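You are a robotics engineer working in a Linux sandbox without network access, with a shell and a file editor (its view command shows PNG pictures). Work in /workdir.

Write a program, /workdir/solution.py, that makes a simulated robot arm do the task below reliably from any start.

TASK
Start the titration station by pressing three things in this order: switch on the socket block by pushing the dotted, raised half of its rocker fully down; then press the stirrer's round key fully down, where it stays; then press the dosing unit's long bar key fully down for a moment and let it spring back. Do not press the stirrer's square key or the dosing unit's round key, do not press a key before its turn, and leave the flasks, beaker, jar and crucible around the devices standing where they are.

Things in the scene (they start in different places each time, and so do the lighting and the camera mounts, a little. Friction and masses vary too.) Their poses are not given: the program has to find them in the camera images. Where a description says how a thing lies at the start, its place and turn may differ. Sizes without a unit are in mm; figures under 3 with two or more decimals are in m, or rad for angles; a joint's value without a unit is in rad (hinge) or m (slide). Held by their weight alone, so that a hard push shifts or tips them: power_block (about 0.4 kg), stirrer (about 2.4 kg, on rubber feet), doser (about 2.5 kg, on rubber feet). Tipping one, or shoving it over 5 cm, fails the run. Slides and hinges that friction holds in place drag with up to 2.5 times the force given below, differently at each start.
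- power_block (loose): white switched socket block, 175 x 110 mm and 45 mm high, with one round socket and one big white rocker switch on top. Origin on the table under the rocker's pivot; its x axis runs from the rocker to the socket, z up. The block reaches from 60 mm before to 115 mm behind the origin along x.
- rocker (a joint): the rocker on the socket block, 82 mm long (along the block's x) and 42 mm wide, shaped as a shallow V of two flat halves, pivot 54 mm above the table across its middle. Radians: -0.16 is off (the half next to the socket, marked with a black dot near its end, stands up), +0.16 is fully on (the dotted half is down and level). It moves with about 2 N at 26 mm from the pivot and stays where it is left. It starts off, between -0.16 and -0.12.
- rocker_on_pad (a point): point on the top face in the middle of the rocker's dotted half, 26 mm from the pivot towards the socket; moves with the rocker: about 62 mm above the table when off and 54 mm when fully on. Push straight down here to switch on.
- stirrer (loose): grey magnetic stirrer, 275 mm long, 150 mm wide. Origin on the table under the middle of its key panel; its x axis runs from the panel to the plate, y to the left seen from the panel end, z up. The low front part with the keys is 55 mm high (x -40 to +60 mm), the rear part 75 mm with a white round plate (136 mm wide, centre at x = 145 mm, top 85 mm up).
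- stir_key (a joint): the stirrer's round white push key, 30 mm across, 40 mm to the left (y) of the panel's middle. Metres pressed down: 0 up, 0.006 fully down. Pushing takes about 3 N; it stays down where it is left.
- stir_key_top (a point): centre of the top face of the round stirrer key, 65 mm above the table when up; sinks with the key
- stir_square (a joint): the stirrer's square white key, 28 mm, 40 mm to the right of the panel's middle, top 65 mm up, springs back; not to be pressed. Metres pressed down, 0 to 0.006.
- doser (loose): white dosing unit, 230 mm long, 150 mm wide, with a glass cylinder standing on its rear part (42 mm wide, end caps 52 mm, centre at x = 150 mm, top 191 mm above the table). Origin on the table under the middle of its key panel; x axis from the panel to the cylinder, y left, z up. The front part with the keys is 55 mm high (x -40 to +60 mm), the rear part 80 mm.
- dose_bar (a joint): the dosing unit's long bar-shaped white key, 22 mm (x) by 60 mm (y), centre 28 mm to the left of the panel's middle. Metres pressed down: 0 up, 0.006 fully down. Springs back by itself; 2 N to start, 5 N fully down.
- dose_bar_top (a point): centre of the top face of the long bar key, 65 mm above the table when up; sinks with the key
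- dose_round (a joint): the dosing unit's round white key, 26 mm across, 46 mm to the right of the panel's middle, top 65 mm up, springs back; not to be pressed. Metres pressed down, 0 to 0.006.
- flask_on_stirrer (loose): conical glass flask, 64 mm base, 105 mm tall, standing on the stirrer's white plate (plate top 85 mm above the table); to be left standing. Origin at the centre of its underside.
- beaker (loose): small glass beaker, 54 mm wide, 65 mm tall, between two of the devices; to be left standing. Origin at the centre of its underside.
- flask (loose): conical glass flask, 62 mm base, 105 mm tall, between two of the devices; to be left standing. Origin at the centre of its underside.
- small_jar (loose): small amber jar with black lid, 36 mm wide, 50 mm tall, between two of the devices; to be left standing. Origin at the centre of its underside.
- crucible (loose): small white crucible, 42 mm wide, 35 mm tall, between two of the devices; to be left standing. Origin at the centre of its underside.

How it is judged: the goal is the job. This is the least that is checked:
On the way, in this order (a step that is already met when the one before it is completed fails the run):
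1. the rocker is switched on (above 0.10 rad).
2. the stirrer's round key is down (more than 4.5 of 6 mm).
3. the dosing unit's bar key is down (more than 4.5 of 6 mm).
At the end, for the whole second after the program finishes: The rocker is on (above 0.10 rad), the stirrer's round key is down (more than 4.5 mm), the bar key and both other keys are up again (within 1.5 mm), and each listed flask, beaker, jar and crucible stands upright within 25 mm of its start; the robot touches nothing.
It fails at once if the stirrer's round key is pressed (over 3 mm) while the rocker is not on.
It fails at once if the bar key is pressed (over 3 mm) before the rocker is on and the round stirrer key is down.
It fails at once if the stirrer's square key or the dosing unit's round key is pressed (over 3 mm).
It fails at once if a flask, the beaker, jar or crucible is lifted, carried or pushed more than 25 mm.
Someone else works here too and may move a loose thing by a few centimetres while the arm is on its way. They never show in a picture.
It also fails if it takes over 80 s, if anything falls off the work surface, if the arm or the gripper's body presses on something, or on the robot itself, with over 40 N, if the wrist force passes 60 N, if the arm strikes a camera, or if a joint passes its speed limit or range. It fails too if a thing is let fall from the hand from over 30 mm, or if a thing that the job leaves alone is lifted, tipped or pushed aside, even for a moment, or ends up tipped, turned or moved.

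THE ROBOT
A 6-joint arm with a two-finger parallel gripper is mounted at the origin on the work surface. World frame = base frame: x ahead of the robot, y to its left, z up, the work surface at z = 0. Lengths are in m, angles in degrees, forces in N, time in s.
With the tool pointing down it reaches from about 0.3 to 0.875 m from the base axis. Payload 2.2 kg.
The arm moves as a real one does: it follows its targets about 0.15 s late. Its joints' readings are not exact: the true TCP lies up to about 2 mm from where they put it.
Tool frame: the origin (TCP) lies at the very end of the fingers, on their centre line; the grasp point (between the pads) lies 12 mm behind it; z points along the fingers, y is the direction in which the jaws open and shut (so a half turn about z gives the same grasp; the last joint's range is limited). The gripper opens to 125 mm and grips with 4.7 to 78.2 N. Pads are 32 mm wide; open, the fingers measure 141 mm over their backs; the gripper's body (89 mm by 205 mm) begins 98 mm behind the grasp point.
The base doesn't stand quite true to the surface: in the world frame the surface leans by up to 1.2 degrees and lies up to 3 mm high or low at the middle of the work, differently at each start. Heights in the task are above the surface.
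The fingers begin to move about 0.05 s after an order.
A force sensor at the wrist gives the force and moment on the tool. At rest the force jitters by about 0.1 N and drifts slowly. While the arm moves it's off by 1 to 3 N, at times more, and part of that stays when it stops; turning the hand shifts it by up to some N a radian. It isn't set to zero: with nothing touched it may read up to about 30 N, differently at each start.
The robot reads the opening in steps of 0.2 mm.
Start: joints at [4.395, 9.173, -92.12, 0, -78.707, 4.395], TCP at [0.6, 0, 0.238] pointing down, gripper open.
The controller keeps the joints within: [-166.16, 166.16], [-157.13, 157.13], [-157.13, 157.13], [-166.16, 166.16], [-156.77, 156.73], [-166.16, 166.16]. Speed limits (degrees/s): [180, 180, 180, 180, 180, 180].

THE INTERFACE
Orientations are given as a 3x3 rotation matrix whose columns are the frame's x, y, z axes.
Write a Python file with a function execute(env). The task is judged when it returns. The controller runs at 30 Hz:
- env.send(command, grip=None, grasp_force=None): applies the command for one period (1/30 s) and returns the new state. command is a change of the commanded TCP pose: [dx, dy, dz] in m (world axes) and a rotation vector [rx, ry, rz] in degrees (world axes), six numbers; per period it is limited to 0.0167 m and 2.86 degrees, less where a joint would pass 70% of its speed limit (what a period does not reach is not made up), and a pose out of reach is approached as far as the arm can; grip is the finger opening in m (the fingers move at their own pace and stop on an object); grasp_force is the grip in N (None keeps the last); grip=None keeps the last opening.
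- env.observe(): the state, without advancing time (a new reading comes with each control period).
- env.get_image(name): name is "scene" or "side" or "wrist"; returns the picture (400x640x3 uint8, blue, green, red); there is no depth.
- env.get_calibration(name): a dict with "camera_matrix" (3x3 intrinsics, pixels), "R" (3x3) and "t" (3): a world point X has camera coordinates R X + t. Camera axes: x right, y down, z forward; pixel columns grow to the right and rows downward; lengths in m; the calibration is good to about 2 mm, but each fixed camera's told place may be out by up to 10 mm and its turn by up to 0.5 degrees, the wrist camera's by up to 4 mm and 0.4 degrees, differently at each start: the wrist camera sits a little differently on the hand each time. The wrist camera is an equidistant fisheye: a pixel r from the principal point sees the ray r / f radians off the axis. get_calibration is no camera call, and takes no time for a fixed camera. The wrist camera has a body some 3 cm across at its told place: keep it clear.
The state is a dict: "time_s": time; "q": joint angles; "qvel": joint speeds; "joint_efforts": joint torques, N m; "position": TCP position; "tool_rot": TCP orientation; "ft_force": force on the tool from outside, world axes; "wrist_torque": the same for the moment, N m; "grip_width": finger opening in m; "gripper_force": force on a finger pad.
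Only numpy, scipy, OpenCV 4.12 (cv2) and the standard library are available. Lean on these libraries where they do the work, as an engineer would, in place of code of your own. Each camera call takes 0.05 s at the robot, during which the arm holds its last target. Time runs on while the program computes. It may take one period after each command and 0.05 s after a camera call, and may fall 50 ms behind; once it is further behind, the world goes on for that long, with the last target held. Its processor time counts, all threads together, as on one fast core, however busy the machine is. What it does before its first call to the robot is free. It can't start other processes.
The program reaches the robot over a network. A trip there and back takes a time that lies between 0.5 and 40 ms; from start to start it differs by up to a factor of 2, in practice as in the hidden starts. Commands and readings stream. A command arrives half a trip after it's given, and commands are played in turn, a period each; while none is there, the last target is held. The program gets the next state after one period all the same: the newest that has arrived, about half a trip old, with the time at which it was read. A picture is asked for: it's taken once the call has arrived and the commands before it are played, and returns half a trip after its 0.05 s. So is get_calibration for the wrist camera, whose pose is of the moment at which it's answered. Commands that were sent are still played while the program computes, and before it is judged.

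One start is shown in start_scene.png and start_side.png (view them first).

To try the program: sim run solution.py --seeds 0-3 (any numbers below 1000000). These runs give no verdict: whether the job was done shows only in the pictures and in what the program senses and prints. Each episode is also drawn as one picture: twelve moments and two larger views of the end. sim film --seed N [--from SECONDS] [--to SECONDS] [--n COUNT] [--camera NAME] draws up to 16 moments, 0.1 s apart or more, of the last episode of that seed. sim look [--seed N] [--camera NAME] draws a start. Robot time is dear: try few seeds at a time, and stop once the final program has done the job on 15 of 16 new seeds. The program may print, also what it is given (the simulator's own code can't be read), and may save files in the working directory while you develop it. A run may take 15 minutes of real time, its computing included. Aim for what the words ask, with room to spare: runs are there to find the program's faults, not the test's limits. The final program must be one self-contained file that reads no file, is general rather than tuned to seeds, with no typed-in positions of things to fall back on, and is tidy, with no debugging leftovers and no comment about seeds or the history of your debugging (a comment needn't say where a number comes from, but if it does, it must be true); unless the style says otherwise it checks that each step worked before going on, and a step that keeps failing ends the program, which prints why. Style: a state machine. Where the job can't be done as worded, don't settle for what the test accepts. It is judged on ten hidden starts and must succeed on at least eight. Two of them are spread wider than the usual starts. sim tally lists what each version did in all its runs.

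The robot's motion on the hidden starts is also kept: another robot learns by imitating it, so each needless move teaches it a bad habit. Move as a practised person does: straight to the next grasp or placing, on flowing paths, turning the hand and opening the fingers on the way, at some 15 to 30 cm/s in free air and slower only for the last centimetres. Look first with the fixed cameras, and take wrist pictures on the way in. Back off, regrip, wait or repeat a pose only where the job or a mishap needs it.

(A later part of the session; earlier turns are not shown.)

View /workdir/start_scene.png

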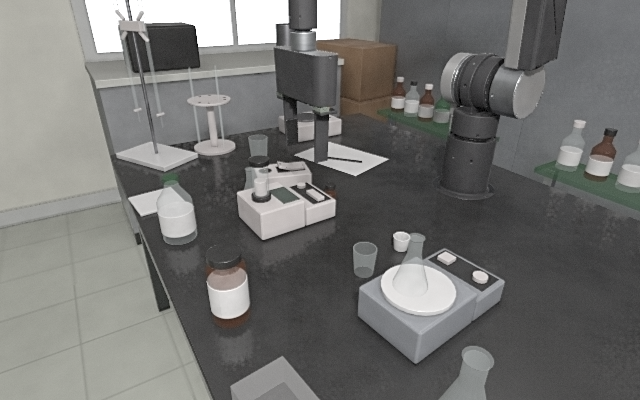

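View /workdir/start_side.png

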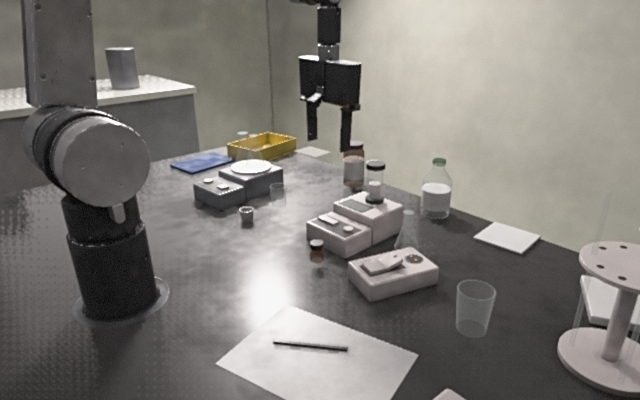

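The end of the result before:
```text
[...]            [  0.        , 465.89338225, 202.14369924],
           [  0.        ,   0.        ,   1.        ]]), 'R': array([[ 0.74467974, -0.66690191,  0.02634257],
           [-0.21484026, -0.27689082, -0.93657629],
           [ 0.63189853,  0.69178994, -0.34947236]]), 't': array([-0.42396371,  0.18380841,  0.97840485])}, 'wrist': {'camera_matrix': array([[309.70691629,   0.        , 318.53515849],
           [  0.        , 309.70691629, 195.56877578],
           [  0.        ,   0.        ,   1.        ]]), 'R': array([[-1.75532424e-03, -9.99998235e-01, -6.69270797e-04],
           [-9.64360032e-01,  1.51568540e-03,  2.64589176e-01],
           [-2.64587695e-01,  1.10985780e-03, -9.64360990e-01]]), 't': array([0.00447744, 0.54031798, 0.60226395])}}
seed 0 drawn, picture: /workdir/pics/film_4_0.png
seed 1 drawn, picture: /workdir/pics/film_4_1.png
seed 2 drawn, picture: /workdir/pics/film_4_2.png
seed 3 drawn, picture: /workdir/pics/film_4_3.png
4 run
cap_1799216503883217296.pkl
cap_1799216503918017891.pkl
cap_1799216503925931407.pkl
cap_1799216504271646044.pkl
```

```bash
cd /workdir; python3 -c "
import cv2,numpy as np,pickle,glob
np.set_printoptions(precision=4,suppress=True)
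Ds=[pickle.load(open(f,'rb')) for f in sorted(glob.glob('data/cap*'))]
for D in Ds:
  print(D['s']['position'],D['s']['q'])
  for c in ('scene','side','wrist','closed'):
    k=D[c][1]; print(c,-k['R'].T@k['t'])
  k=D['closed'][1]; s=D['s2']; print(s['tool_rot'].T@(-k['R'].T@k['t']-s['position']), (k['R']@s['tool_rot']))
cv2.imwrite('m.png',cv2.resize(np.vstack([np.hstack([Ds[2*i+j]['closed'][0] for j in range(2)]) for i in range(2)]),None,fx=1.5,fy=1.5,interpolation=cv2.INTER_CUBIC))
cv2.imwrite('m2.png',cv2.resize(cv2.imread('pics/look_3.png'),None,fx=3,fy=3,interpolation=cv2.INTER_CUBIC))
"
```

View /workdir/m.png

View /workdir/m2.png

```text
[0.5949 0.0007 0.2329] [  4.4029   9.1742 -92.7086   0.1435 -78.6916   4.392 ]
scene [0.9937 0.7417 0.6144]
side [-0.2317 -0.9393  0.5387]
wrist [0.6804 0.0031 0.4378]
closed [0.6804 0.0031 0.4378]
[ 0.0834 -0.0028 -0.2058] [[-0.0013  1.     -0.0009]
 [-0.967  -0.0014 -0.2548]
 [-0.2548  0.0005  0.967 ]]
[0.5944 0.0007 0.2294] [  4.4085   9.5299 -92.6881   0.142  -78.6907   4.3961]
scene [1.0095 0.7496 0.597 ]
side [-0.2368 -0.921   0.5676]
wrist [0.681  0.0031 0.4333]
closed [0.681  0.0032 0.4335]
[ 0.0834 -0.0028 -0.2058] [[-0.0013  1.     -0.0009]
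 [-0.967  -0.0015 -0.2548]
 [-0.2548  0.0005  0.967 ]]
[0.5942 0.0006 0.2294] [  4.4019   9.5212 -92.6934   0.1351 -78.7132   4.395 ]
scene [1.0073 0.7288 0.5526]
side [-0.2228 -0.9188  0.5744]
wrist [0.6809 0.003  0.4334]
closed [0.6809 0.0031 0.4336]
[ 0.0834 -0.0028 -0.2058] [[-0.0012  1.     -0.0009]
 [-0.967  -0.0014 -0.2548]
 [-0.2548  0.0005  0.967 ]]
[0.5949 0.0006 0.2329] [  4.397    9.1752 -92.7064   0.1388 -78.6885   4.3945]
scene [1.0003 0.7399 0.5981]
side [-0.263  -0.9087  0.5252]
wrist [0.6804 0.003  0.4378]
closed [0.6804 0.003  0.4378]
[ 0.0834 -0.0028 -0.2058] [[-0.0013  1.     -0.0009]
 [-0.967  -0.0015 -0.2548]
 [-0.2548  0.0005  0.967 ]]
```

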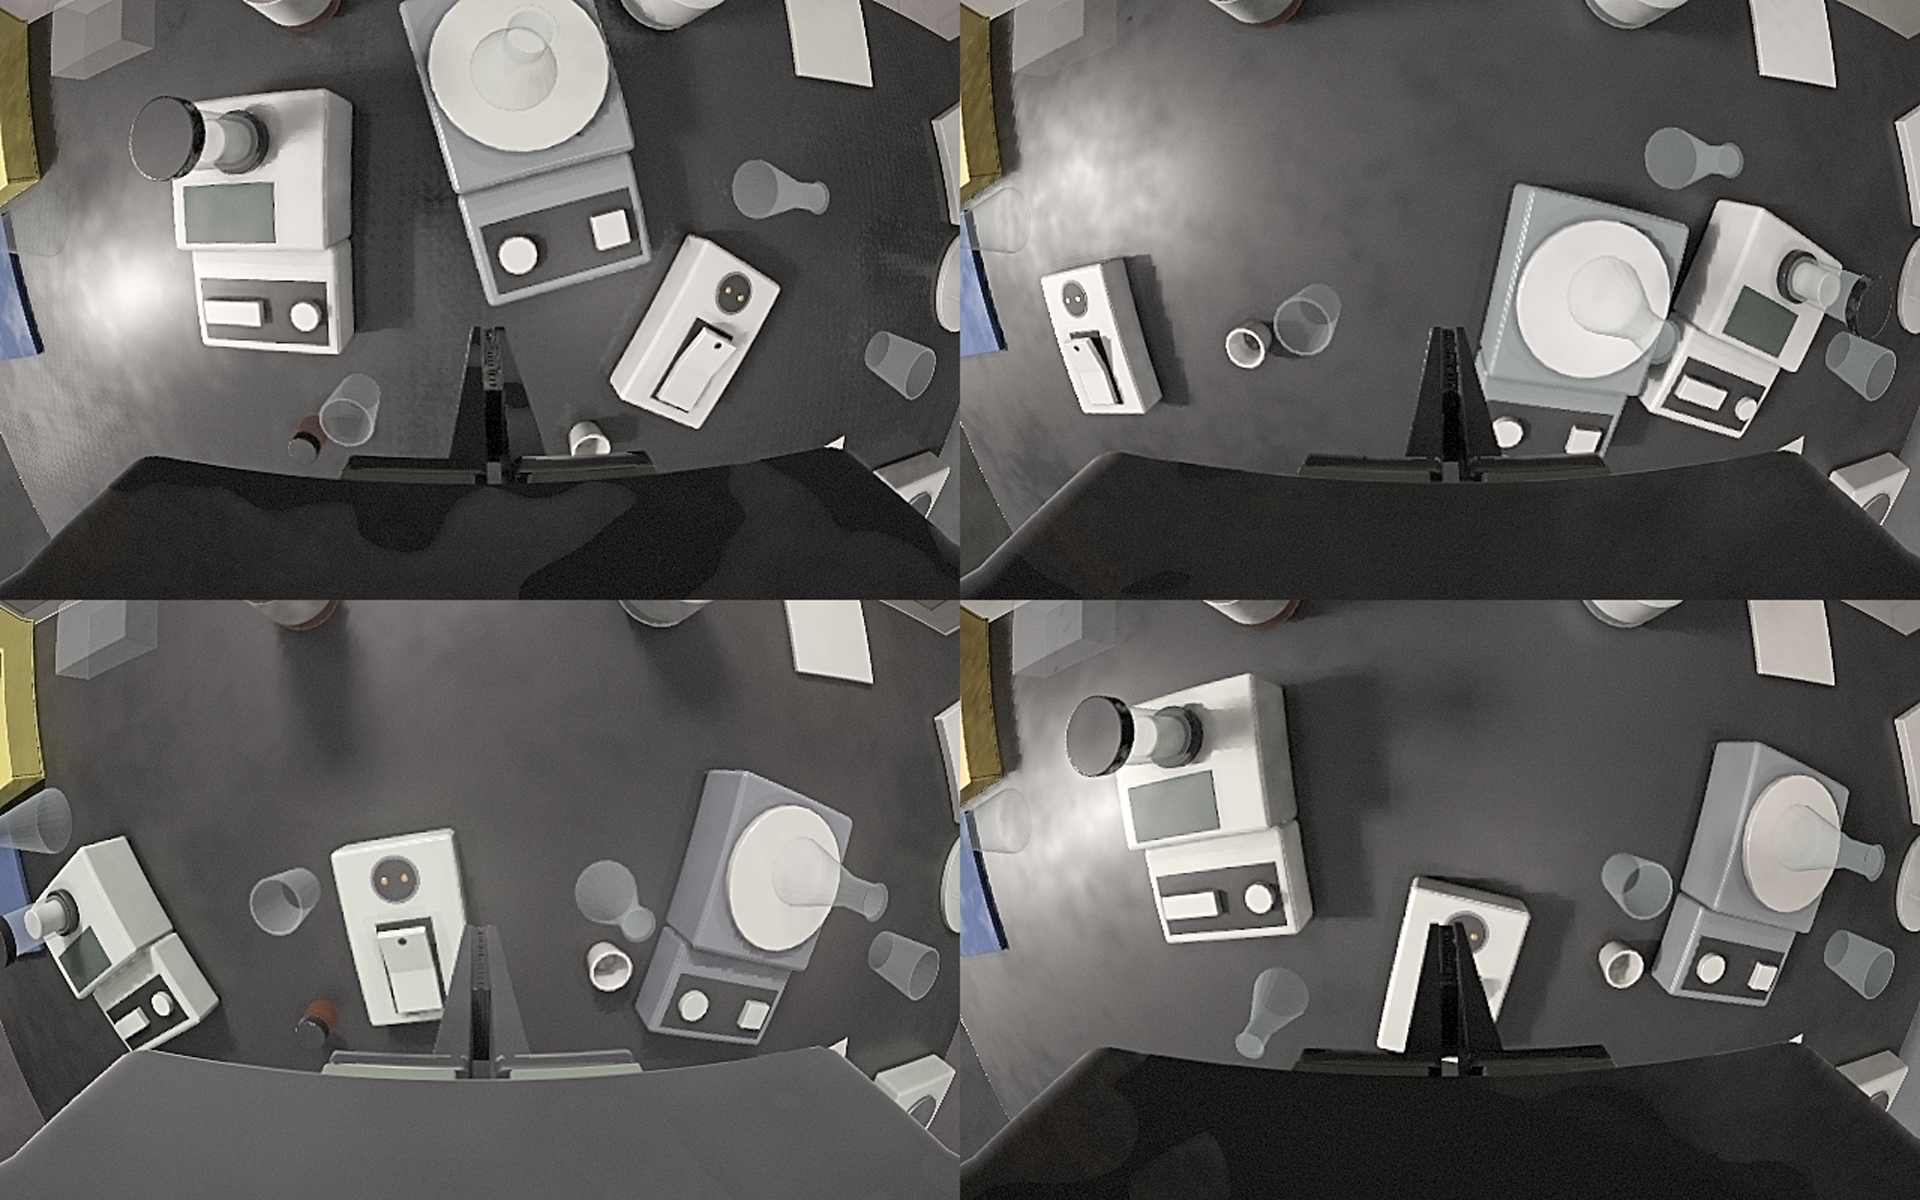

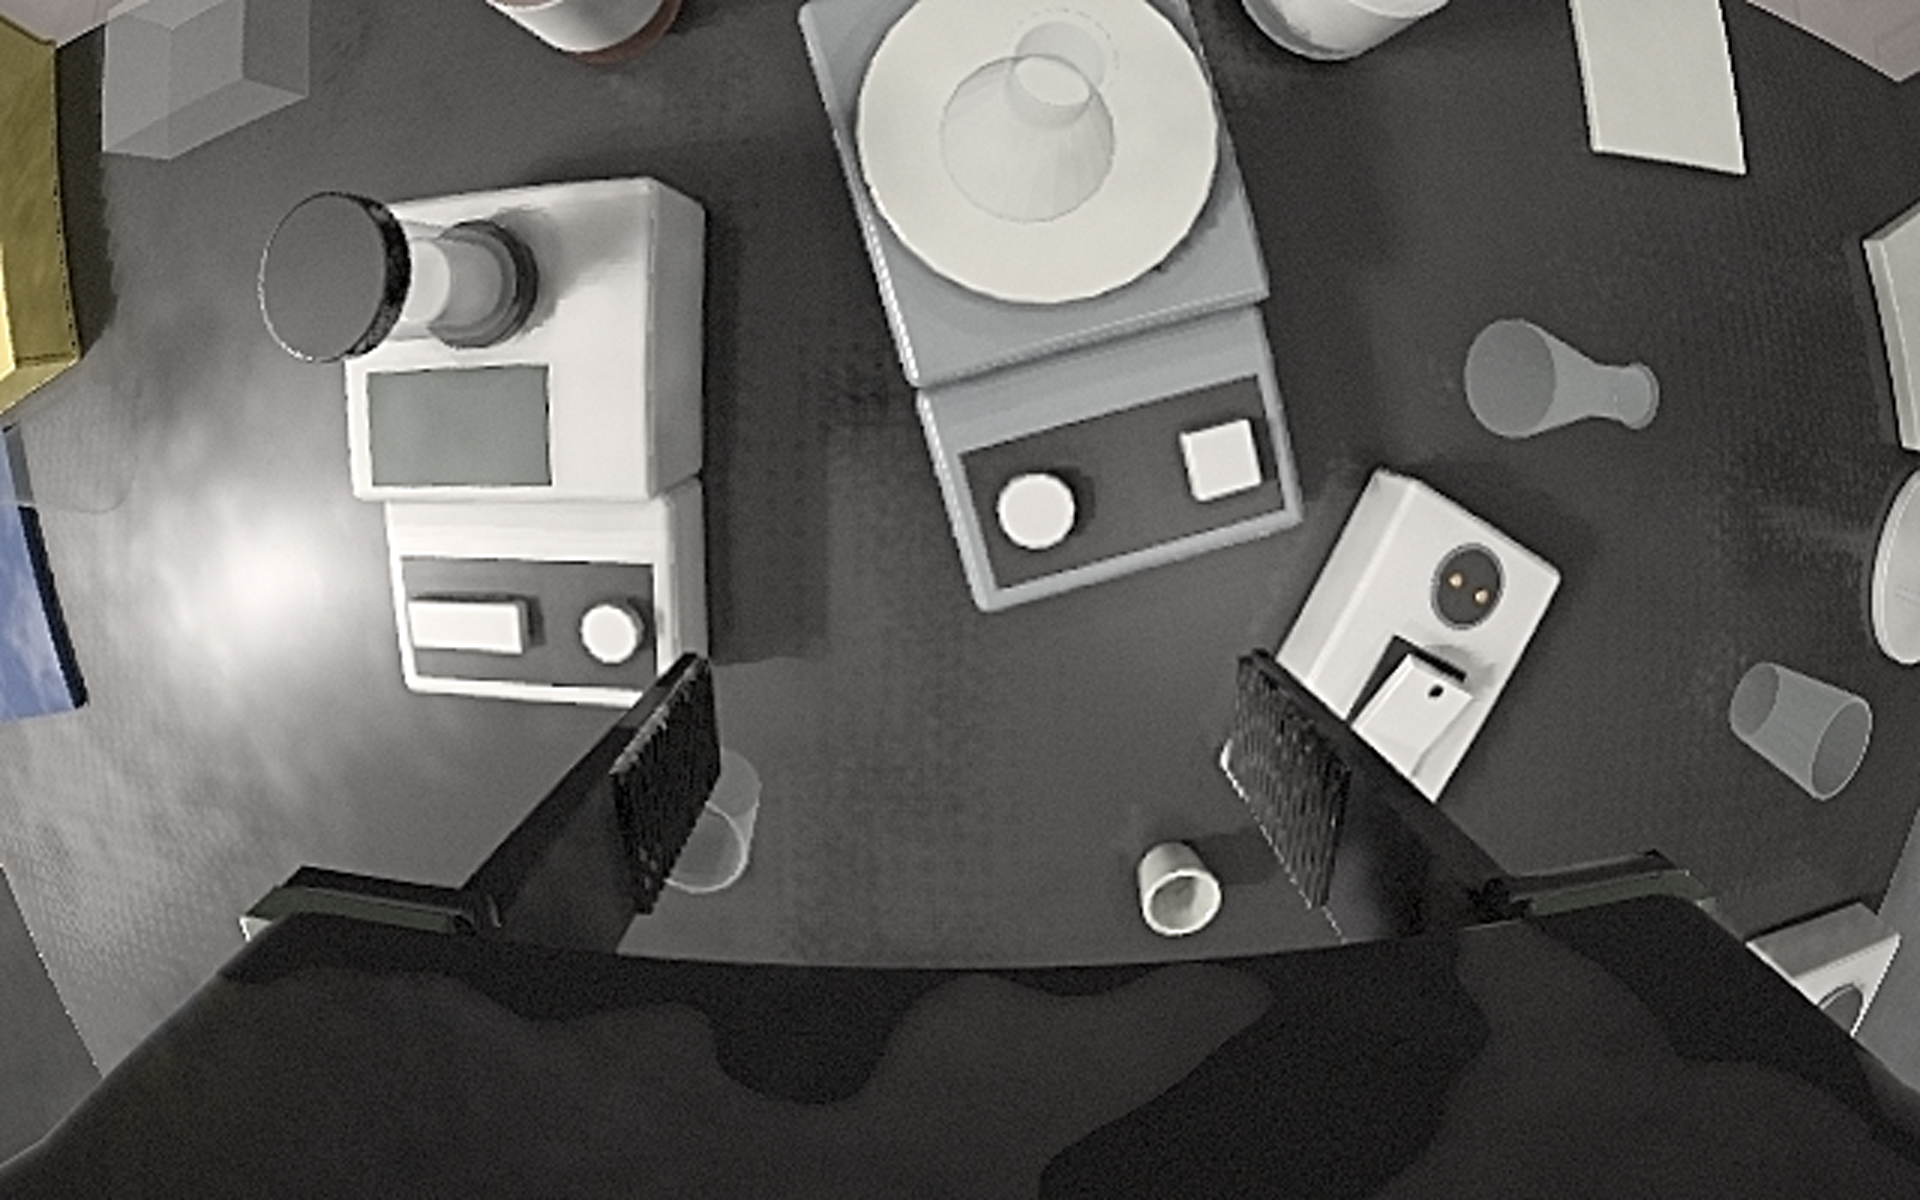

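```bash
cd /workdir; cat > dev.py <<'E'
import cv2,numpy as np,pickle,glob
np.set_printoptions(precision=4,suppress=True,linewidth=160)
def load(p='data/cap*'): return [pickle.load(open(f,'rb')) for f in sorted(glob.glob(p))]
def proj(k,X,fish):
    P=X@k['R'].T+k['t'];K=k['camera_matrix']
    if fish:
        r=np.hypot(P[...,0],P[...,1])+1e-9; s=np.arctan2(r,P[...,2])/r
    else: s=1/P[...,2]
    return np.stack([K[0,0]*P[...,0]*s+K[0,2],K[1,1]*P[...,1]*s+K[1,2]],-1)
def rect(img,k,fish,pose,z,xr,yr,res):
    xs=np.arange(xr[1],xr[0],-res);ys=np.arange(yr[1],yr[0],-res)
    X,Y=np.meshgrid(xs,ys,indexing='ij');c,s=np.cos(pose[2]),np.sin(pose[2])
    W=np.stack([pose[0]+c*X-s*Y,pose[1]+s*X+c*Y,0*X+z],-1)
    m=proj(k,W,fish).astype(np.float32)
    return cv2.remap(img,m,None,cv2.INTER_CUBIC)
E
python3 -c "
from dev import *
Ds=load()
o=[rect(*Ds[i]['closed'],True,(0,0,0),0.055,(0.35,0.9),(-0.48,0.48),0.001) for i in range(4)]
cv2.imwrite('m.png',np.vstack([np.hstack(o[:2]),np.hstack(o[2:])]))
"
```

View /workdir/m.png

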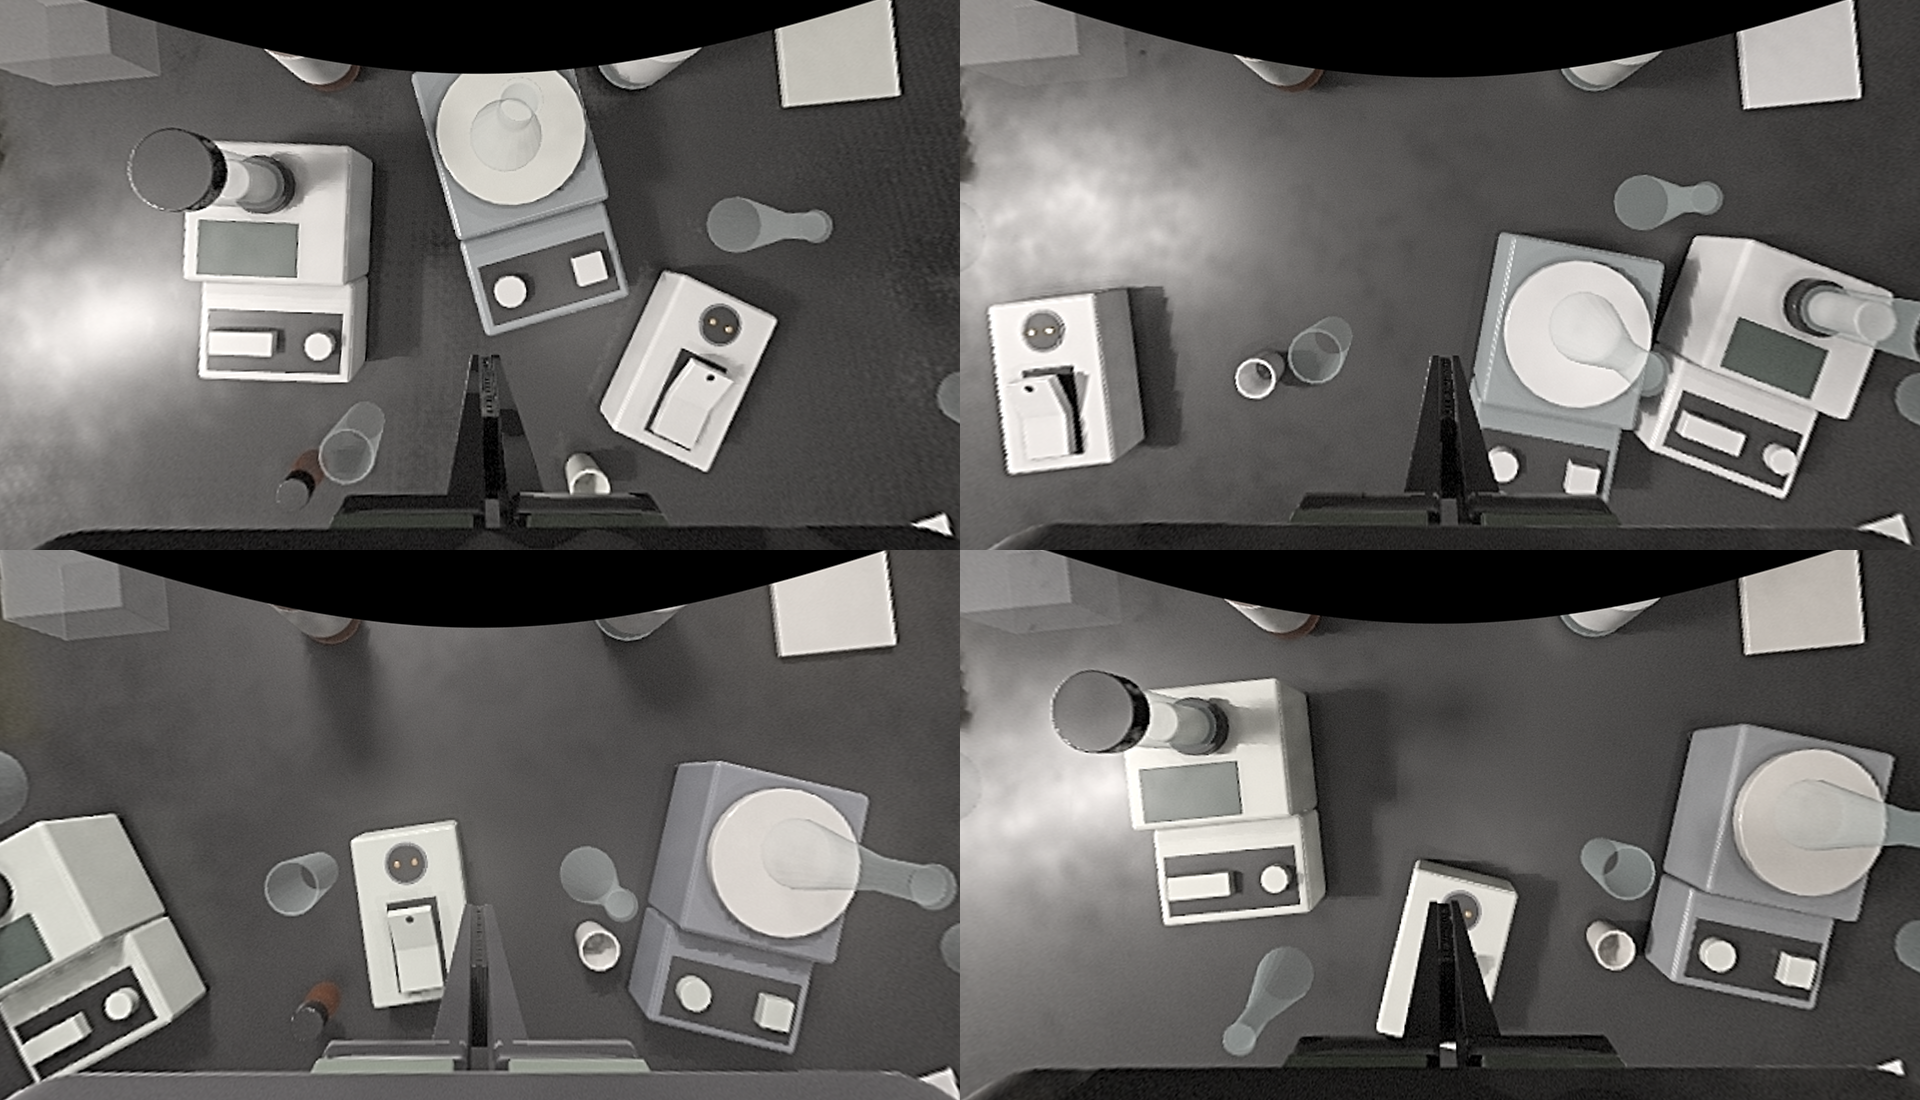

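```bash
cd /workdir; python3 -c "
from dev import *
Ds=load()
def g(i,key,pose,z):
    im=rect(*Ds[i][key],True,(pose[0],pose[1],np.radians(pose[2])),z,(-0.08,0.24),(-0.09,0.09),0.0004)
    for a in range(0,800,25): cv2.line(im,(0,a),(8 if a%125!=100 else 450,a),(0,0,255),1)
    for a in range(0,450,25): cv2.line(im,(a,790 if a!=225 else 0),(a,800),(0,0,255),1)
    return im
o=[g(0,'closed',(.621,-.066,16),.056),g(0,'closed',(.557,.206,-1.5),.056),g(0,'closed',(.557,.206,-1.5),.080),g(1 if Ds[1]['closed'][0][380,300].mean()>70 else 2,'wrist',(.502,.063,6.5),.045)]
cv2.imwrite('m.png',np.hstack(o))
"
```

View /workdir/m.png

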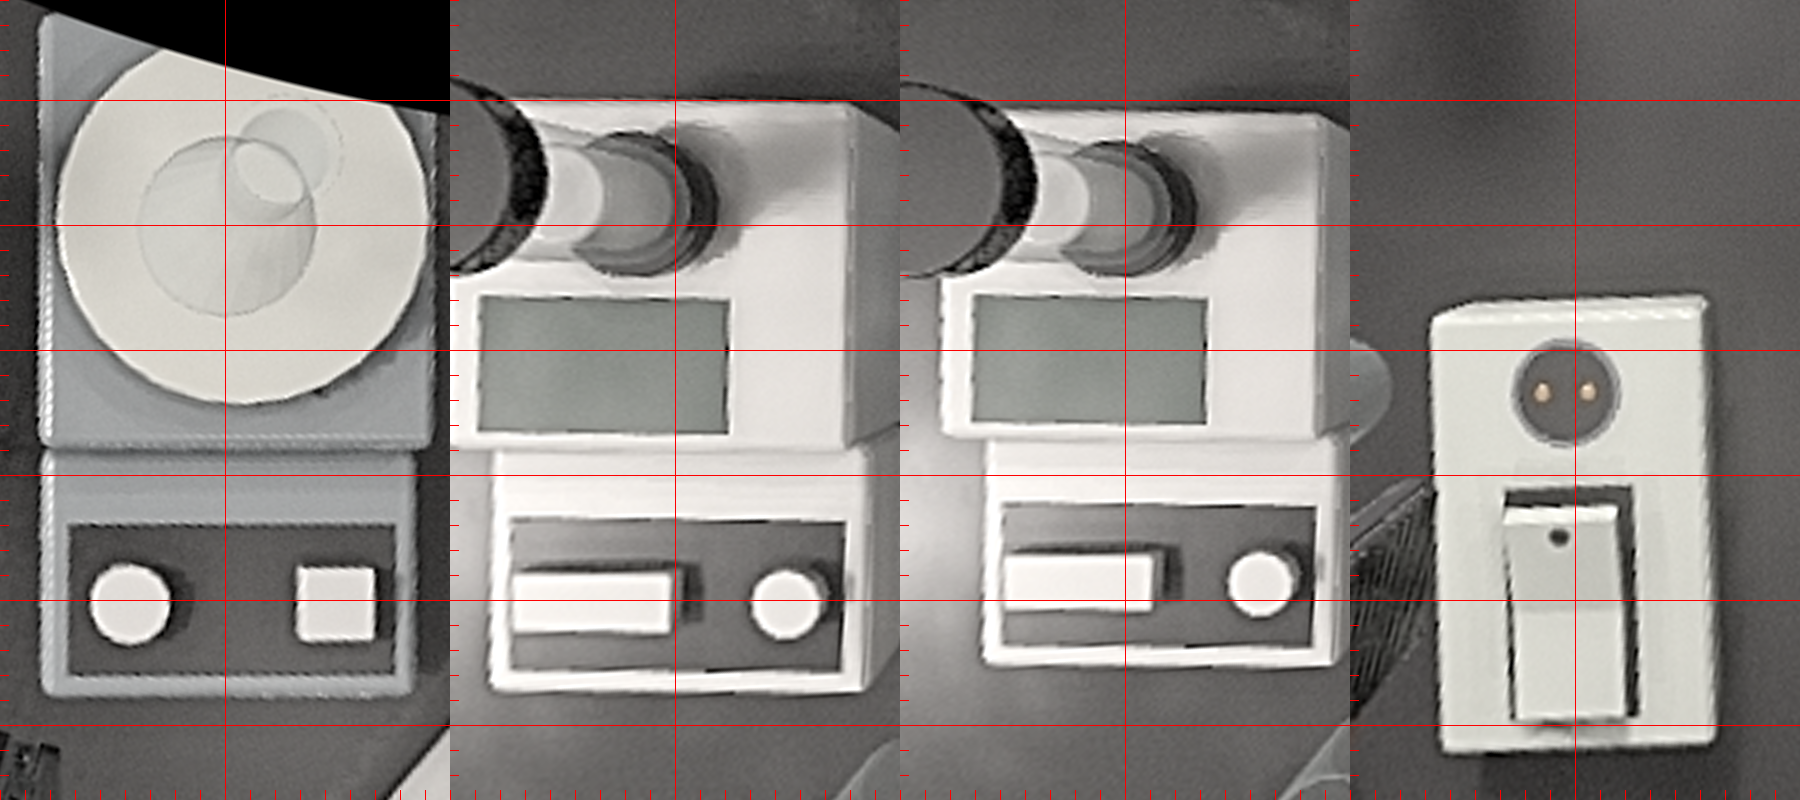

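```bash
cd /workdir; cat > vision.py <<'E'
from dataclasses import dataclass
from enum import Enum, auto
from itertools import product

import cv2
import numpy as np
from scipy.optimize import least_squares
from scipy.spatial.transform import Rotation

# ---------------------------------------------------------------- device models
# An outline is an array of rows (x, y, z, nx, ny, wall) in the device's frame.
# The normal (nx, ny) points to the brighter side of the edge. A wall row stands
# for a housing's silhouette: its top edge where the wall faces away from the
# camera, its foot where it faces the camera.
LIGHT, DARK = 1, -1


def segment(a, b, z, inside, step=10, wall=False):
    """Edge from a to b (mm) with the shape's inside on its left."""
    a, b = np.array(a, float), np.array(b, float)
    length = np.linalg.norm(b - a)
    count = max(2, round(length / step))
    xy = a + np.outer((np.arange(count) + 0.5) / count, b - a)
    normal = inside * np.array([a[1] - b[1], b[0] - a[0]]) / length
    return np.hstack([xy / 1000, np.tile([z / 1000, *normal, wall], (count, 1))])


def chain(corners, z, inside, **options):
    return np.vstack([segment(a, b, z, inside, **options) for a, b in zip(corners, corners[1:])])


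def rectangle(x0, x1, y0, y1, z, inside, **options):
    return chain([(x0, y0), (x1, y0), (x1, y1), (x0, y1), (x0, y0)], z, inside, **options)


def circle(x, y, radius, z, inside, count=12):
    angle = np.arange(count) * 2 * np.pi / count
    out = np.column_stack([np.cos(angle), np.sin(angle)])
    return np.column_stack([((x, y) + radius * out) / 1000, np.full(count, z / 1000),
                            -inside * out, np.zeros(count)])


def housing(length, rear_height):
    """Walls of a stirrer or dosing unit: low front part, higher rear part."""
    front = [(60, 75), (-40, 75), (-40, -75), (60, -75)]
    rear = [(60, -75), (length - 40, -75), (length - 40, 75), (60, 75)]
    return np.vstack([chain(front, 55, LIGHT, step=20, wall=True),
                      chain(rear, rear_height, LIGHT, step=25, wall=True)])


@dataclass(frozen=True, eq=False)
class Device:
    name: str
    edges: np.ndarray
    extent: tuple        # x range and half width of the footprint
    key: tuple           # where the fingertips meet the key
    stroke: float
    tower: tuple = None  # centre of the tall glass on the device


BLOCK = Device("socket block", np.vstack([
    rectangle(-60, 115, -55, 55, 45, LIGHT, step=15, wall=True),
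    rectangle(-46, 46, -26, 26, 45, DARK),
    chain([(0, 21), (-41, 21), (-41, -21), (0, -21)], 55, LIGHT),
    circle(83, 0, 21, 45, DARK, count=20)]),
    extent=(-0.060, 0.115, 0.055), key=(0.026, 0, 0.066), stroke=0.012)
STIRRER = Device("stirrer", np.vstack([
    housing(275, 75),
    rectangle(-30, 30, -66, 66, 55, DARK, step=13),
    circle(0, 40, 15, 65, LIGHT),
    rectangle(-14, 14, -54, -26, 65, LIGHT),
    circle(145, 0, 68, 85, LIGHT, count=28)]),
    extent=(-0.040, 0.235, 0.075), key=(0, 0.040, 0.065), stroke=0.006, tower=(0.145, 0))
DOSER = Device("dosing unit", np.vstack([
    housing(230, 80),
    rectangle(-30, 30, -66, 66, 55, DARK, step=13),
    rectangle(-11, 11, -2, 58, 65, LIGHT),
    circle(0, -46, 13, 65, LIGHT),
    rectangle(66, 116, -30, 62, 80, DARK, step=13)]),
    extent=(-0.040, 0.190, 0.075), key=(0, 0.028, 0.065), stroke=0.006, tower=(0.150, 0))
DEVICES = (BLOCK, STIRRER, DOSER)


def turn(yaw):
    c, s = np.cos(yaw), np.sin(yaw)
    return np.array([[c, -s, 0], [s, c, 0], [0, 0, 1]])


def place(pose, points):
    """Device points in the world; a pose is (x, y, z, yaw)."""
    return np.asarray(points) @ turn(pose[3]).T + pose[:3]


# ---------------------------------------------------------------- vision
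class View:
    """A grey picture together with the camera that took it."""

    def __init__(self, image, calibration, fisheye=False):
        self.grey = cv2.cvtColor(image, cv2.COLOR_BGR2GRAY).astype(np.float32)
        self.K, self.R, self.t = (np.asarray(calibration[k]) for k in ("camera_matrix", "R", "t"))
        self.centre = -self.R.T @ self.t
        self.fisheye = fisheye
        self.usable = np.zeros(self.grey.shape, np.uint8)
        self.usable[3:-3, 3:-3] = 1

    def project(self, points):
        p = points @ self.R.T + self.t
        if self.fisheye:
            radius = np.hypot(p[..., 0], p[..., 1]) + 1e-9
            scale = np.arctan2(radius, p[..., 2]) / radius
        else:
            scale = 1 / np.maximum(p[..., 2], 1e-3)
        return p[..., :2] * scale[..., None] * np.diag(self.K)[:2] + self.K[:2, 2]


def sample(image, pixels, interpolation=cv2.INTER_LINEAR):
    return cv2.remap(image, pixels.astype(np.float32), None, interpolation)


class EdgeSearch:
    """Scores device poses on a grid by how well one view's edges match the model's."""
    CELL = 0.004
    DIRECTIONS = 16
    FULL = 100       # response of a perfect edge
    BORDER = 63      # cells around the grid that a device can reach into

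    def __init__(self, view, xs, ys):
        self.view, self.shape = view, (len(xs), len(ys))
        axes = [v[0] + self.CELL * np.arange(-self.BORDER, len(v) + self.BORDER) for v in (xs, ys)]
        self.x, self.y = np.meshgrid(*axes, indexing="ij")
        self.smooth = cv2.GaussianBlur(view.grey, (0, 0), 1.2 if view.fisheye else 0.5)
        self.gradients, self.responses = {}, {}

    def gradient(self, z):
        """Saturated brightness gradient of the picture laid onto the plane at height z."""
        if z not in self.gradients:
            pixels = self.view.project(np.dstack([self.x, self.y, np.full_like(self.x, z)]))
            plane = sample(self.smooth, pixels)
            gx, gy = cv2.Sobel(plane, -1, 0, 1), cv2.Sobel(plane, -1, 1, 0)
            weight = sample(self.view.usable, pixels, cv2.INTER_NEAREST) / (cv2.magnitude(gx, gy) + 30)
            self.gradients[z] = gx * weight, gy * weight
        return self.gradients[z]

    def response(self, z, direction, wall):
        key = z, direction, wall
        if key not in self.responses:
            angle = direction * 2 * np.pi / self.DIRECTIONS
            c, s = np.cos(angle), np.sin(angle)
            if wall:
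                eye = self.view.centre
                faces_away = self.x * c + self.y * s < eye[0] * c + eye[1] * s
                result = np.where(faces_away, self.response(z, direction, False),
                                  self.response(0.0, direction, False))
            else:
                gx, gy = self.gradient(z)
                along = np.maximum(cv2.addWeighted(gx, c, gy, s, 0), 0)
                result = (self.FULL * along * along * along).astype(np.int16)
            self.responses[key] = result
        return self.responses[key]

    def scores(self, device, yaws):
        """Match from 0 to 1, indexed by yaw, x and y."""
        edges, (rows, columns) = device.edges, self.shape
        total = np.zeros((len(yaws), rows, columns), np.int16)
        for layer, yaw in zip(total, yaws):
            cells = np.rint(edges[:, :3] @ turn(yaw)[:2].T / self.CELL).astype(int) + self.BORDER
            angles = np.arctan2(edges[:, 4], edges[:, 3]) + yaw
            directions = np.rint(angles * self.DIRECTIONS / (2 * np.pi)).astype(int) % self.DIRECTIONS
            for (i, j), z, direction, wall in zip(cells.tolist(), edges[:, 2].tolist(),
                                                  directions.tolist(), edges[:, 5].tolist()):
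                layer += self.response(z, direction, bool(wall))[i:i + rows, j:j + columns]
        return total / np.float32(self.FULL * len(edges))


def overlap(a, pose_a, b, pose_b):
    """Whether two footprints cut well into each other."""
    def footprint(device, pose):
        x0, x1, half = device.extent
        centre = place(pose, [(x0 + x1) / 2, 0, 0])
        return tuple(centre[:2] * 1000), ((x1 - x0) * 1000 - 40, half * 2000 - 40), np.degrees(pose[3])
    return cv2.rotatedRectangleIntersection(footprint(a, pose_a), footprint(b, pose_b))[0] != cv2.INTERSECT_NONE


def survey(views):
    """Rough pose and score of every device, from all cameras together."""
    cell = EdgeSearch.CELL
    xs, ys = np.arange(0.25, 0.85, cell), np.arange(-0.6, 0.6, cell)
    yaws = np.radians(np.arange(-100, 101, 5))
    searches = [EdgeSearch(view, xs, ys) for view in views]
    candidates = []
    for device in DEVICES:
        total = 0
        for search in searches:
            scores = search.scores(device, yaws)
            if not search.view.fisheye:  # allow for a fixed camera's calibration error
                scores = np.array([cv2.blur(cv2.dilate(s, np.ones((9, 9))), (5, 5)) for s in scores])
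            total = total + scores
        best, best_yaw = total.max(0), total.argmax(0)
        peaks = []
        for _ in range(5):
            i, j = np.unravel_index(best.argmax(), best.shape)
            peaks.append((device, np.array([xs[i], ys[j], 0, yaws[best_yaw[i, j]]]), best[i, j]))
            cv2.circle(best, (int(j), int(i)), round(0.06 / cell), 0, -1)
        candidates.append(peaks)
    return candidates
E
cat > t1.py <<'E'
from dev import *
from vision import *
import time,sys
def draw(img,view,dev,pose,col):
    for p in view.project(place(pose,dev.edges[:,:3])): cv2.circle(img,(int(round(p[0]*2+.5)),int(round(p[1]*2+.5))),1,col,-1)
rows=[]
for D in load():
    V=[View(*D[c],fisheye=c=='wrist') for c in ('scene','side','wrist')]
    for name,vs in (('fixed',V[:2]),('scene',V[:1]),('side',V[1:2]),('wrist',V[2:]),('all',V)):
        t=time.process_time(); C=survey(vs); t=time.process_time()-t
        print(name,round(t,2),' | '.join('%s %.2f/%.2f'%(np.round(c[0][1][[0,1,3]]*[1000,1000,57.3]),c[0][2],c[1][2]) for c in C))
    print()
E
python3 t1.py
```

```text
fixed 0.46 [ 482. -220.  -25.] 1.02/0.47 | [606. -80.  15.] 0.81/0.67 | [550. 196.  -5.] 1.04/0.48
scene 0.24 [ 482. -220.  -25.] 0.51/0.26 | [542. 180.   0.] 0.41/0.40 | [542. 184.  -5.] 0.64/0.28
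side 0.24 [ 482. -224.  -25.] 0.50/0.30 | [602. -84.  15.] 0.40/0.26 | [550. 196.  -5.] 0.40/0.24
wrist 0.23 [ 498. -212.  -25.] 0.45/0.31 | [622. -68.  15.] 0.62/0.35 | [562. 204.   0.] 0.61/0.43
all 0.68 [ 498. -212.  -25.] 1.46/0.69 | [622. -68.  15.] 1.42/1.00 | [558. 204.  -5.] 1.56/0.89

fixed 0.41 [494. 416.   5.] 0.86/0.52 | [438. -76. -10.] 0.88/0.65 | [ 470. -268.  -20.] 1.07/0.60
scene 0.21 [474. 396.   5.] 0.61/0.26 | [438. -76. -10.] 0.41/0.30 | [ 470. -256.  -20.] 0.50/0.30
side 0.21 [498. 428.   5.] 0.34/0.34 | [438. -92. -10.] 0.47/0.38 | [ 462. -292.  -20.] 0.64/0.29
wrist 0.2 [482. 396.  10.] 0.52/0.25 | [ 434. -100.  -10.] 0.57/0.32 | [ 462. -292.  -20.] 0.60/0.37
all 0.63 [482. 400.   5.] 1.22/0.72 | [ 434. -100.  -10.] 1.26/0.89 | [ 462. -292.  -20.] 1.52/0.94

fixed 0.44 [506.  60.  10.] 0.76/0.41 | [ 458. -248.  -15.] 0.64/0.60 | [434. 384.  30.] 0.67/0.42
scene 0.23 [506.  64.  10.] 0.54/0.28 | [ 462. -236.  -10.] 0.42/0.39 | [434. 384.  30.] 0.44/0.29
side 0.21 [482.  32.   5.] 0.31/0.19 | [ 438. -268.  -15.] 0.32/0.22 | [418. 356.  25.] 0.26/0.18
wrist 0.2 [502.  64.  10.] 0.66/0.25 | [ 454. -244.  -15.] 0.35/0.33 | [430. 392.  30.] 0.57/0.22
all 0.64 [502.  64.  10.] 1.38/0.61 | [ 454. -244.  -15.] 0.97/0.88 | [430. 392.  30.] 1.17/0.57

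fixed 0.4 [450.  -4. -15.] 0.90/0.53 | [ 490. -312.  -10.] 0.85/0.66 | [566. 200.   5.] 0.96/0.51
scene 0.22 [454.   0. -15.] 0.50/0.28 | [566. 200.   5.] 0.45/0.42 | [566. 204.   5.] 0.62/0.30
side 0.22 [434. -28. -10.] 0.44/0.27 | [ 470. -328.  -10.] 0.44/0.25 | [550. 180.   5.] 0.36/0.23
wrist 0.21 [454.   0. -15.] 0.61/0.29 | [ 490. -316.  -10.] 0.51/0.38 | [570. 208.   5.] 0.71/0.34
all 0.62 [454.   0. -15.] 1.51/0.75 | [ 490. -312.  -10.] 1.35/1.03 | [570. 208.   5.] 1.64/0.85
```

```bash
cd /workdir; python3 - <<'E'
s=open('vision.py').read()
s=s.replace('''    return candidates
''','''    layouts = [layout for layout in product(*candidates)
               if not any(overlap(*a[:2], *b[:2]) for a, b in combinations(layout, 2))]
    best = max(layouts, key=lambda layout: sum(score for _, _, score in layout), default=())
    return {device: pose for device, pose, score in best if score > SURVEY_MATCH}


def fit_markings(view, device, pose):
    """Fit the pose to the device's markings; also gives the share of visible ones that match."""
    edges = device.edges[device.edges[:, 5] == 0]
    points = edges[:, :3]
    along = points + 0.001 * np.column_stack([edges[:, 4], -edges[:, 3], np.zeros(len(edges))])
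    for reach in (6, 3, 2):
        pixels = view.project(place(pose, points))
        tangent = view.project(place(pose, along)) - pixels
        normal = np.column_stack([tangent[:, 1], -tangent[:, 0]]) / np.linalg.norm(tangent, axis=1)[:, None]
        offsets = np.arange(-reach - 0.5, reach + 0.51, 0.25)
        probes = pixels[:, None] + offsets[:, None] * normal[:, None]
        visible = sample(view.usable, probes, cv2.INTER_NEAREST).all(1)
        profile = sample(view.grey, probes, cv2.INTER_CUBIC)
        rise = profile[:, 4:] - profile[:, :-4]
        found = visible & (rise.max(1) > 10)
        if found.sum() < 20:
            return pose, 0.0
        seen = pixels + offsets[2:-2][rise.argmax(1), None] * normal

        def misfit(p):
            return ((view.project(place(p, points[found])) - seen[found]) * normal[found]).sum(1)

        pose = least_squares(lambda p: np.append(misfit(p), p[2] / 0.01), pose, loss="cauchy",
                             f_scale=reach / 4, x_scale=[1, 1, 1, 10], max_nfev=6).x
    return pose, np.sum(np.abs(misfit(pose)) < 1.0) / visible.sum()


def locate(view, device, guess):
    """Find the device in a wrist picture, near where it was last seen."""
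    cell = EdgeSearch.CELL
    offsets = np.arange(-0.088, 0.089, cell)
    xs, ys, yaws = guess[0] + offsets, guess[1] + offsets, guess[3] + np.radians(np.arange(-24, 25, 4))
    scores = EdgeSearch(view, xs, ys).scores(device, yaws)
    k, i, j = np.unravel_index(scores.argmax(), scores.shape)
    return fit_markings(view, device, np.array([xs[i], ys[j], 0, yaws[k]]))
''').replace("import product","import combinations, product").replace("LIGHT, DARK = 1, -1","LIGHT, DARK = 1, -1\nSURVEY_MATCH = 0.6")
open('vision.py','w').write(s)
E
cat > t2.py <<'E'
from dev import *
from vision import *
import time
for D in load():
    V=[View(*D[c],fisheye=c=='wrist') for c in ('scene','side','wrist')]
    P=survey(V)
    for d,p in P.items():
        t=time.process_time(); q,m=locate(V[2],d,p);t=time.process_time()-t
        print(d.name,p,q,round(m,2),round(t,3))
E
python3 t2.py
cat > logwrap.py <<'E'
import pickle,time as _time
class Logged:
    def __init__(s,env): s.env=env; s.log=[]
    def send(s,c,**k):
        st=s.env.send(c,**k); s.log.append(('send',np.array(c,float),st)); return st
    def observe(s):
        st=s.env.observe(); s.log.append(('obs',None,st)); return st
    def get_image(s,n):
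        im=s.env.get_image(n); s.log.append(('img',n,im)); return im
    def get_calibration(s,n):
        c=s.env.get_calibration(n); s.log.append(('cal',n,c)); return c
_execute=execute
def execute(env):
    L=Logged(env)
    try: _execute(L)
    finally:
        name='/workdir/data/log_%d.pkl'%_time.time_ns()
        pickle.dump(L.log,open(name,'wb')); print(name)
E
cat > exp.py <<'E'
def execute(env):
    s=env.observe()
    cal={c:env.get_calibration(c) for c in ('scene','side','wrist')}
    V=[View(env.get_image(c),cal[c],c=='wrist') for c in cal]
    P=survey(V)
    s=env.observe()
    he_R=cal['wrist']['R']@s['tool_rot']; he_c=s['tool_rot'].T@(V[2].centre-s['position'])
    cmd=s['position'].copy(); yaw=0
    def move(goal,gy,T,h=0,pics=()):
        nonlocal cmd,yaw,s
        a=cmd.copy(); y0=yaw; n=int(T*30)
        for i in range(1,n+1):
            u=i/n; u=u*u*(3-2*u)
            p=a+(goal-a)*(u*u*(3-2*u) if h else u)+[0,0,h*4*u*(1-u)]; y=y0+(gy-y0)*u
            s=env.send([*(p-cmd),0,0,np.degrees(y-yaw)],grip=0.0); cmd=p; yaw=y
            if any(i==int(f*n) for f in pics): env.get_image('wrist'); env.observe()
    for k,d in enumerate(DEVICES):
        p=P[d]
        move(place(p,d.key)+[0,0,0.05],p[3],3.0,0.1 if k else 0.03,(0.5,0.6,0.7,0.8))
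        for i in range(12): s=env.send([0]*6)
        im=env.get_image('wrist'); s=env.observe(); c=env.get_calibration('wrist')
        q,m=locate(View(im,c,True),d,p); print(d.name,p,q,m,'bias',s['position']-cmd)
        if m<0.5: return
        move(place(q,d.key)+[0,0,0.012]-(s['position']-cmd),q[3],0.8)
        for i in range(8): s=env.send([0]*6)
        f0=s['ft_force'][2]
        for i in range(120):
            s=env.send([0,0,-0.0004,0,0,0]); cmd[2]-=0.0004
            if s['ft_force'][2]-f0>13: break
        for i in range(8): s=env.send([0]*6)
        move(cmd+[0,0,0.05],yaw,1.0)
        for i in range(8): s=env.send([0]*6)
        env.get_image('wrist'); env.observe()
E
cat vision.py exp.py logwrap.py > run_exp.py
```

```text
socket block [ 0.498  -0.212   0.     -0.4363] [ 0.5003 -0.2048  0.0118 -0.4155] 0.52 0.018
stirrer [ 0.622  -0.068   0.      0.2618] [ 0.6226 -0.0672  0.005   0.2769] 0.89 0.02
dosing unit [ 0.558   0.204   0.     -0.0873] [ 0.5623  0.2001  0.01   -0.0413] 0.98 0.018
socket block [0.482  0.4    0.     0.0873] [ 0.4823  0.3975 -0.0005  0.1142] 0.78 0.016
stirrer [ 0.434  -0.1     0.     -0.1745] [ 0.4322 -0.0998 -0.0004 -0.1823] 0.84 0.02
dosing unit [ 0.462  -0.292   0.     -0.3491] [ 0.4606 -0.2916  0.0001 -0.3684] 0.84 0.018
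socket block [0.502  0.064  0.     0.1745] [0.5023 0.0637 0.0029 0.1439] 0.77 0.017
stirrer [ 0.454  -0.244   0.     -0.2618] [ 0.4532 -0.247   0.0036 -0.212 ] 0.65 0.019
dosing unit [0.43   0.392  0.     0.5236] [0.4311 0.3897 0.0037 0.4817] 0.85 0.017
socket block [ 0.454   0.      0.     -0.2618] [ 0.4538 -0.001  -0.0033 -0.2534] 0.75 0.016
stirrer [ 0.49   -0.312   0.     -0.1745] [ 0.4901 -0.313  -0.0012 -0.2091] 0.84 0.021
dosing unit [0.57   0.208  0.     0.0873] [0.5706 0.2065 0.0037 0.094 ] 0.99 0.017
```

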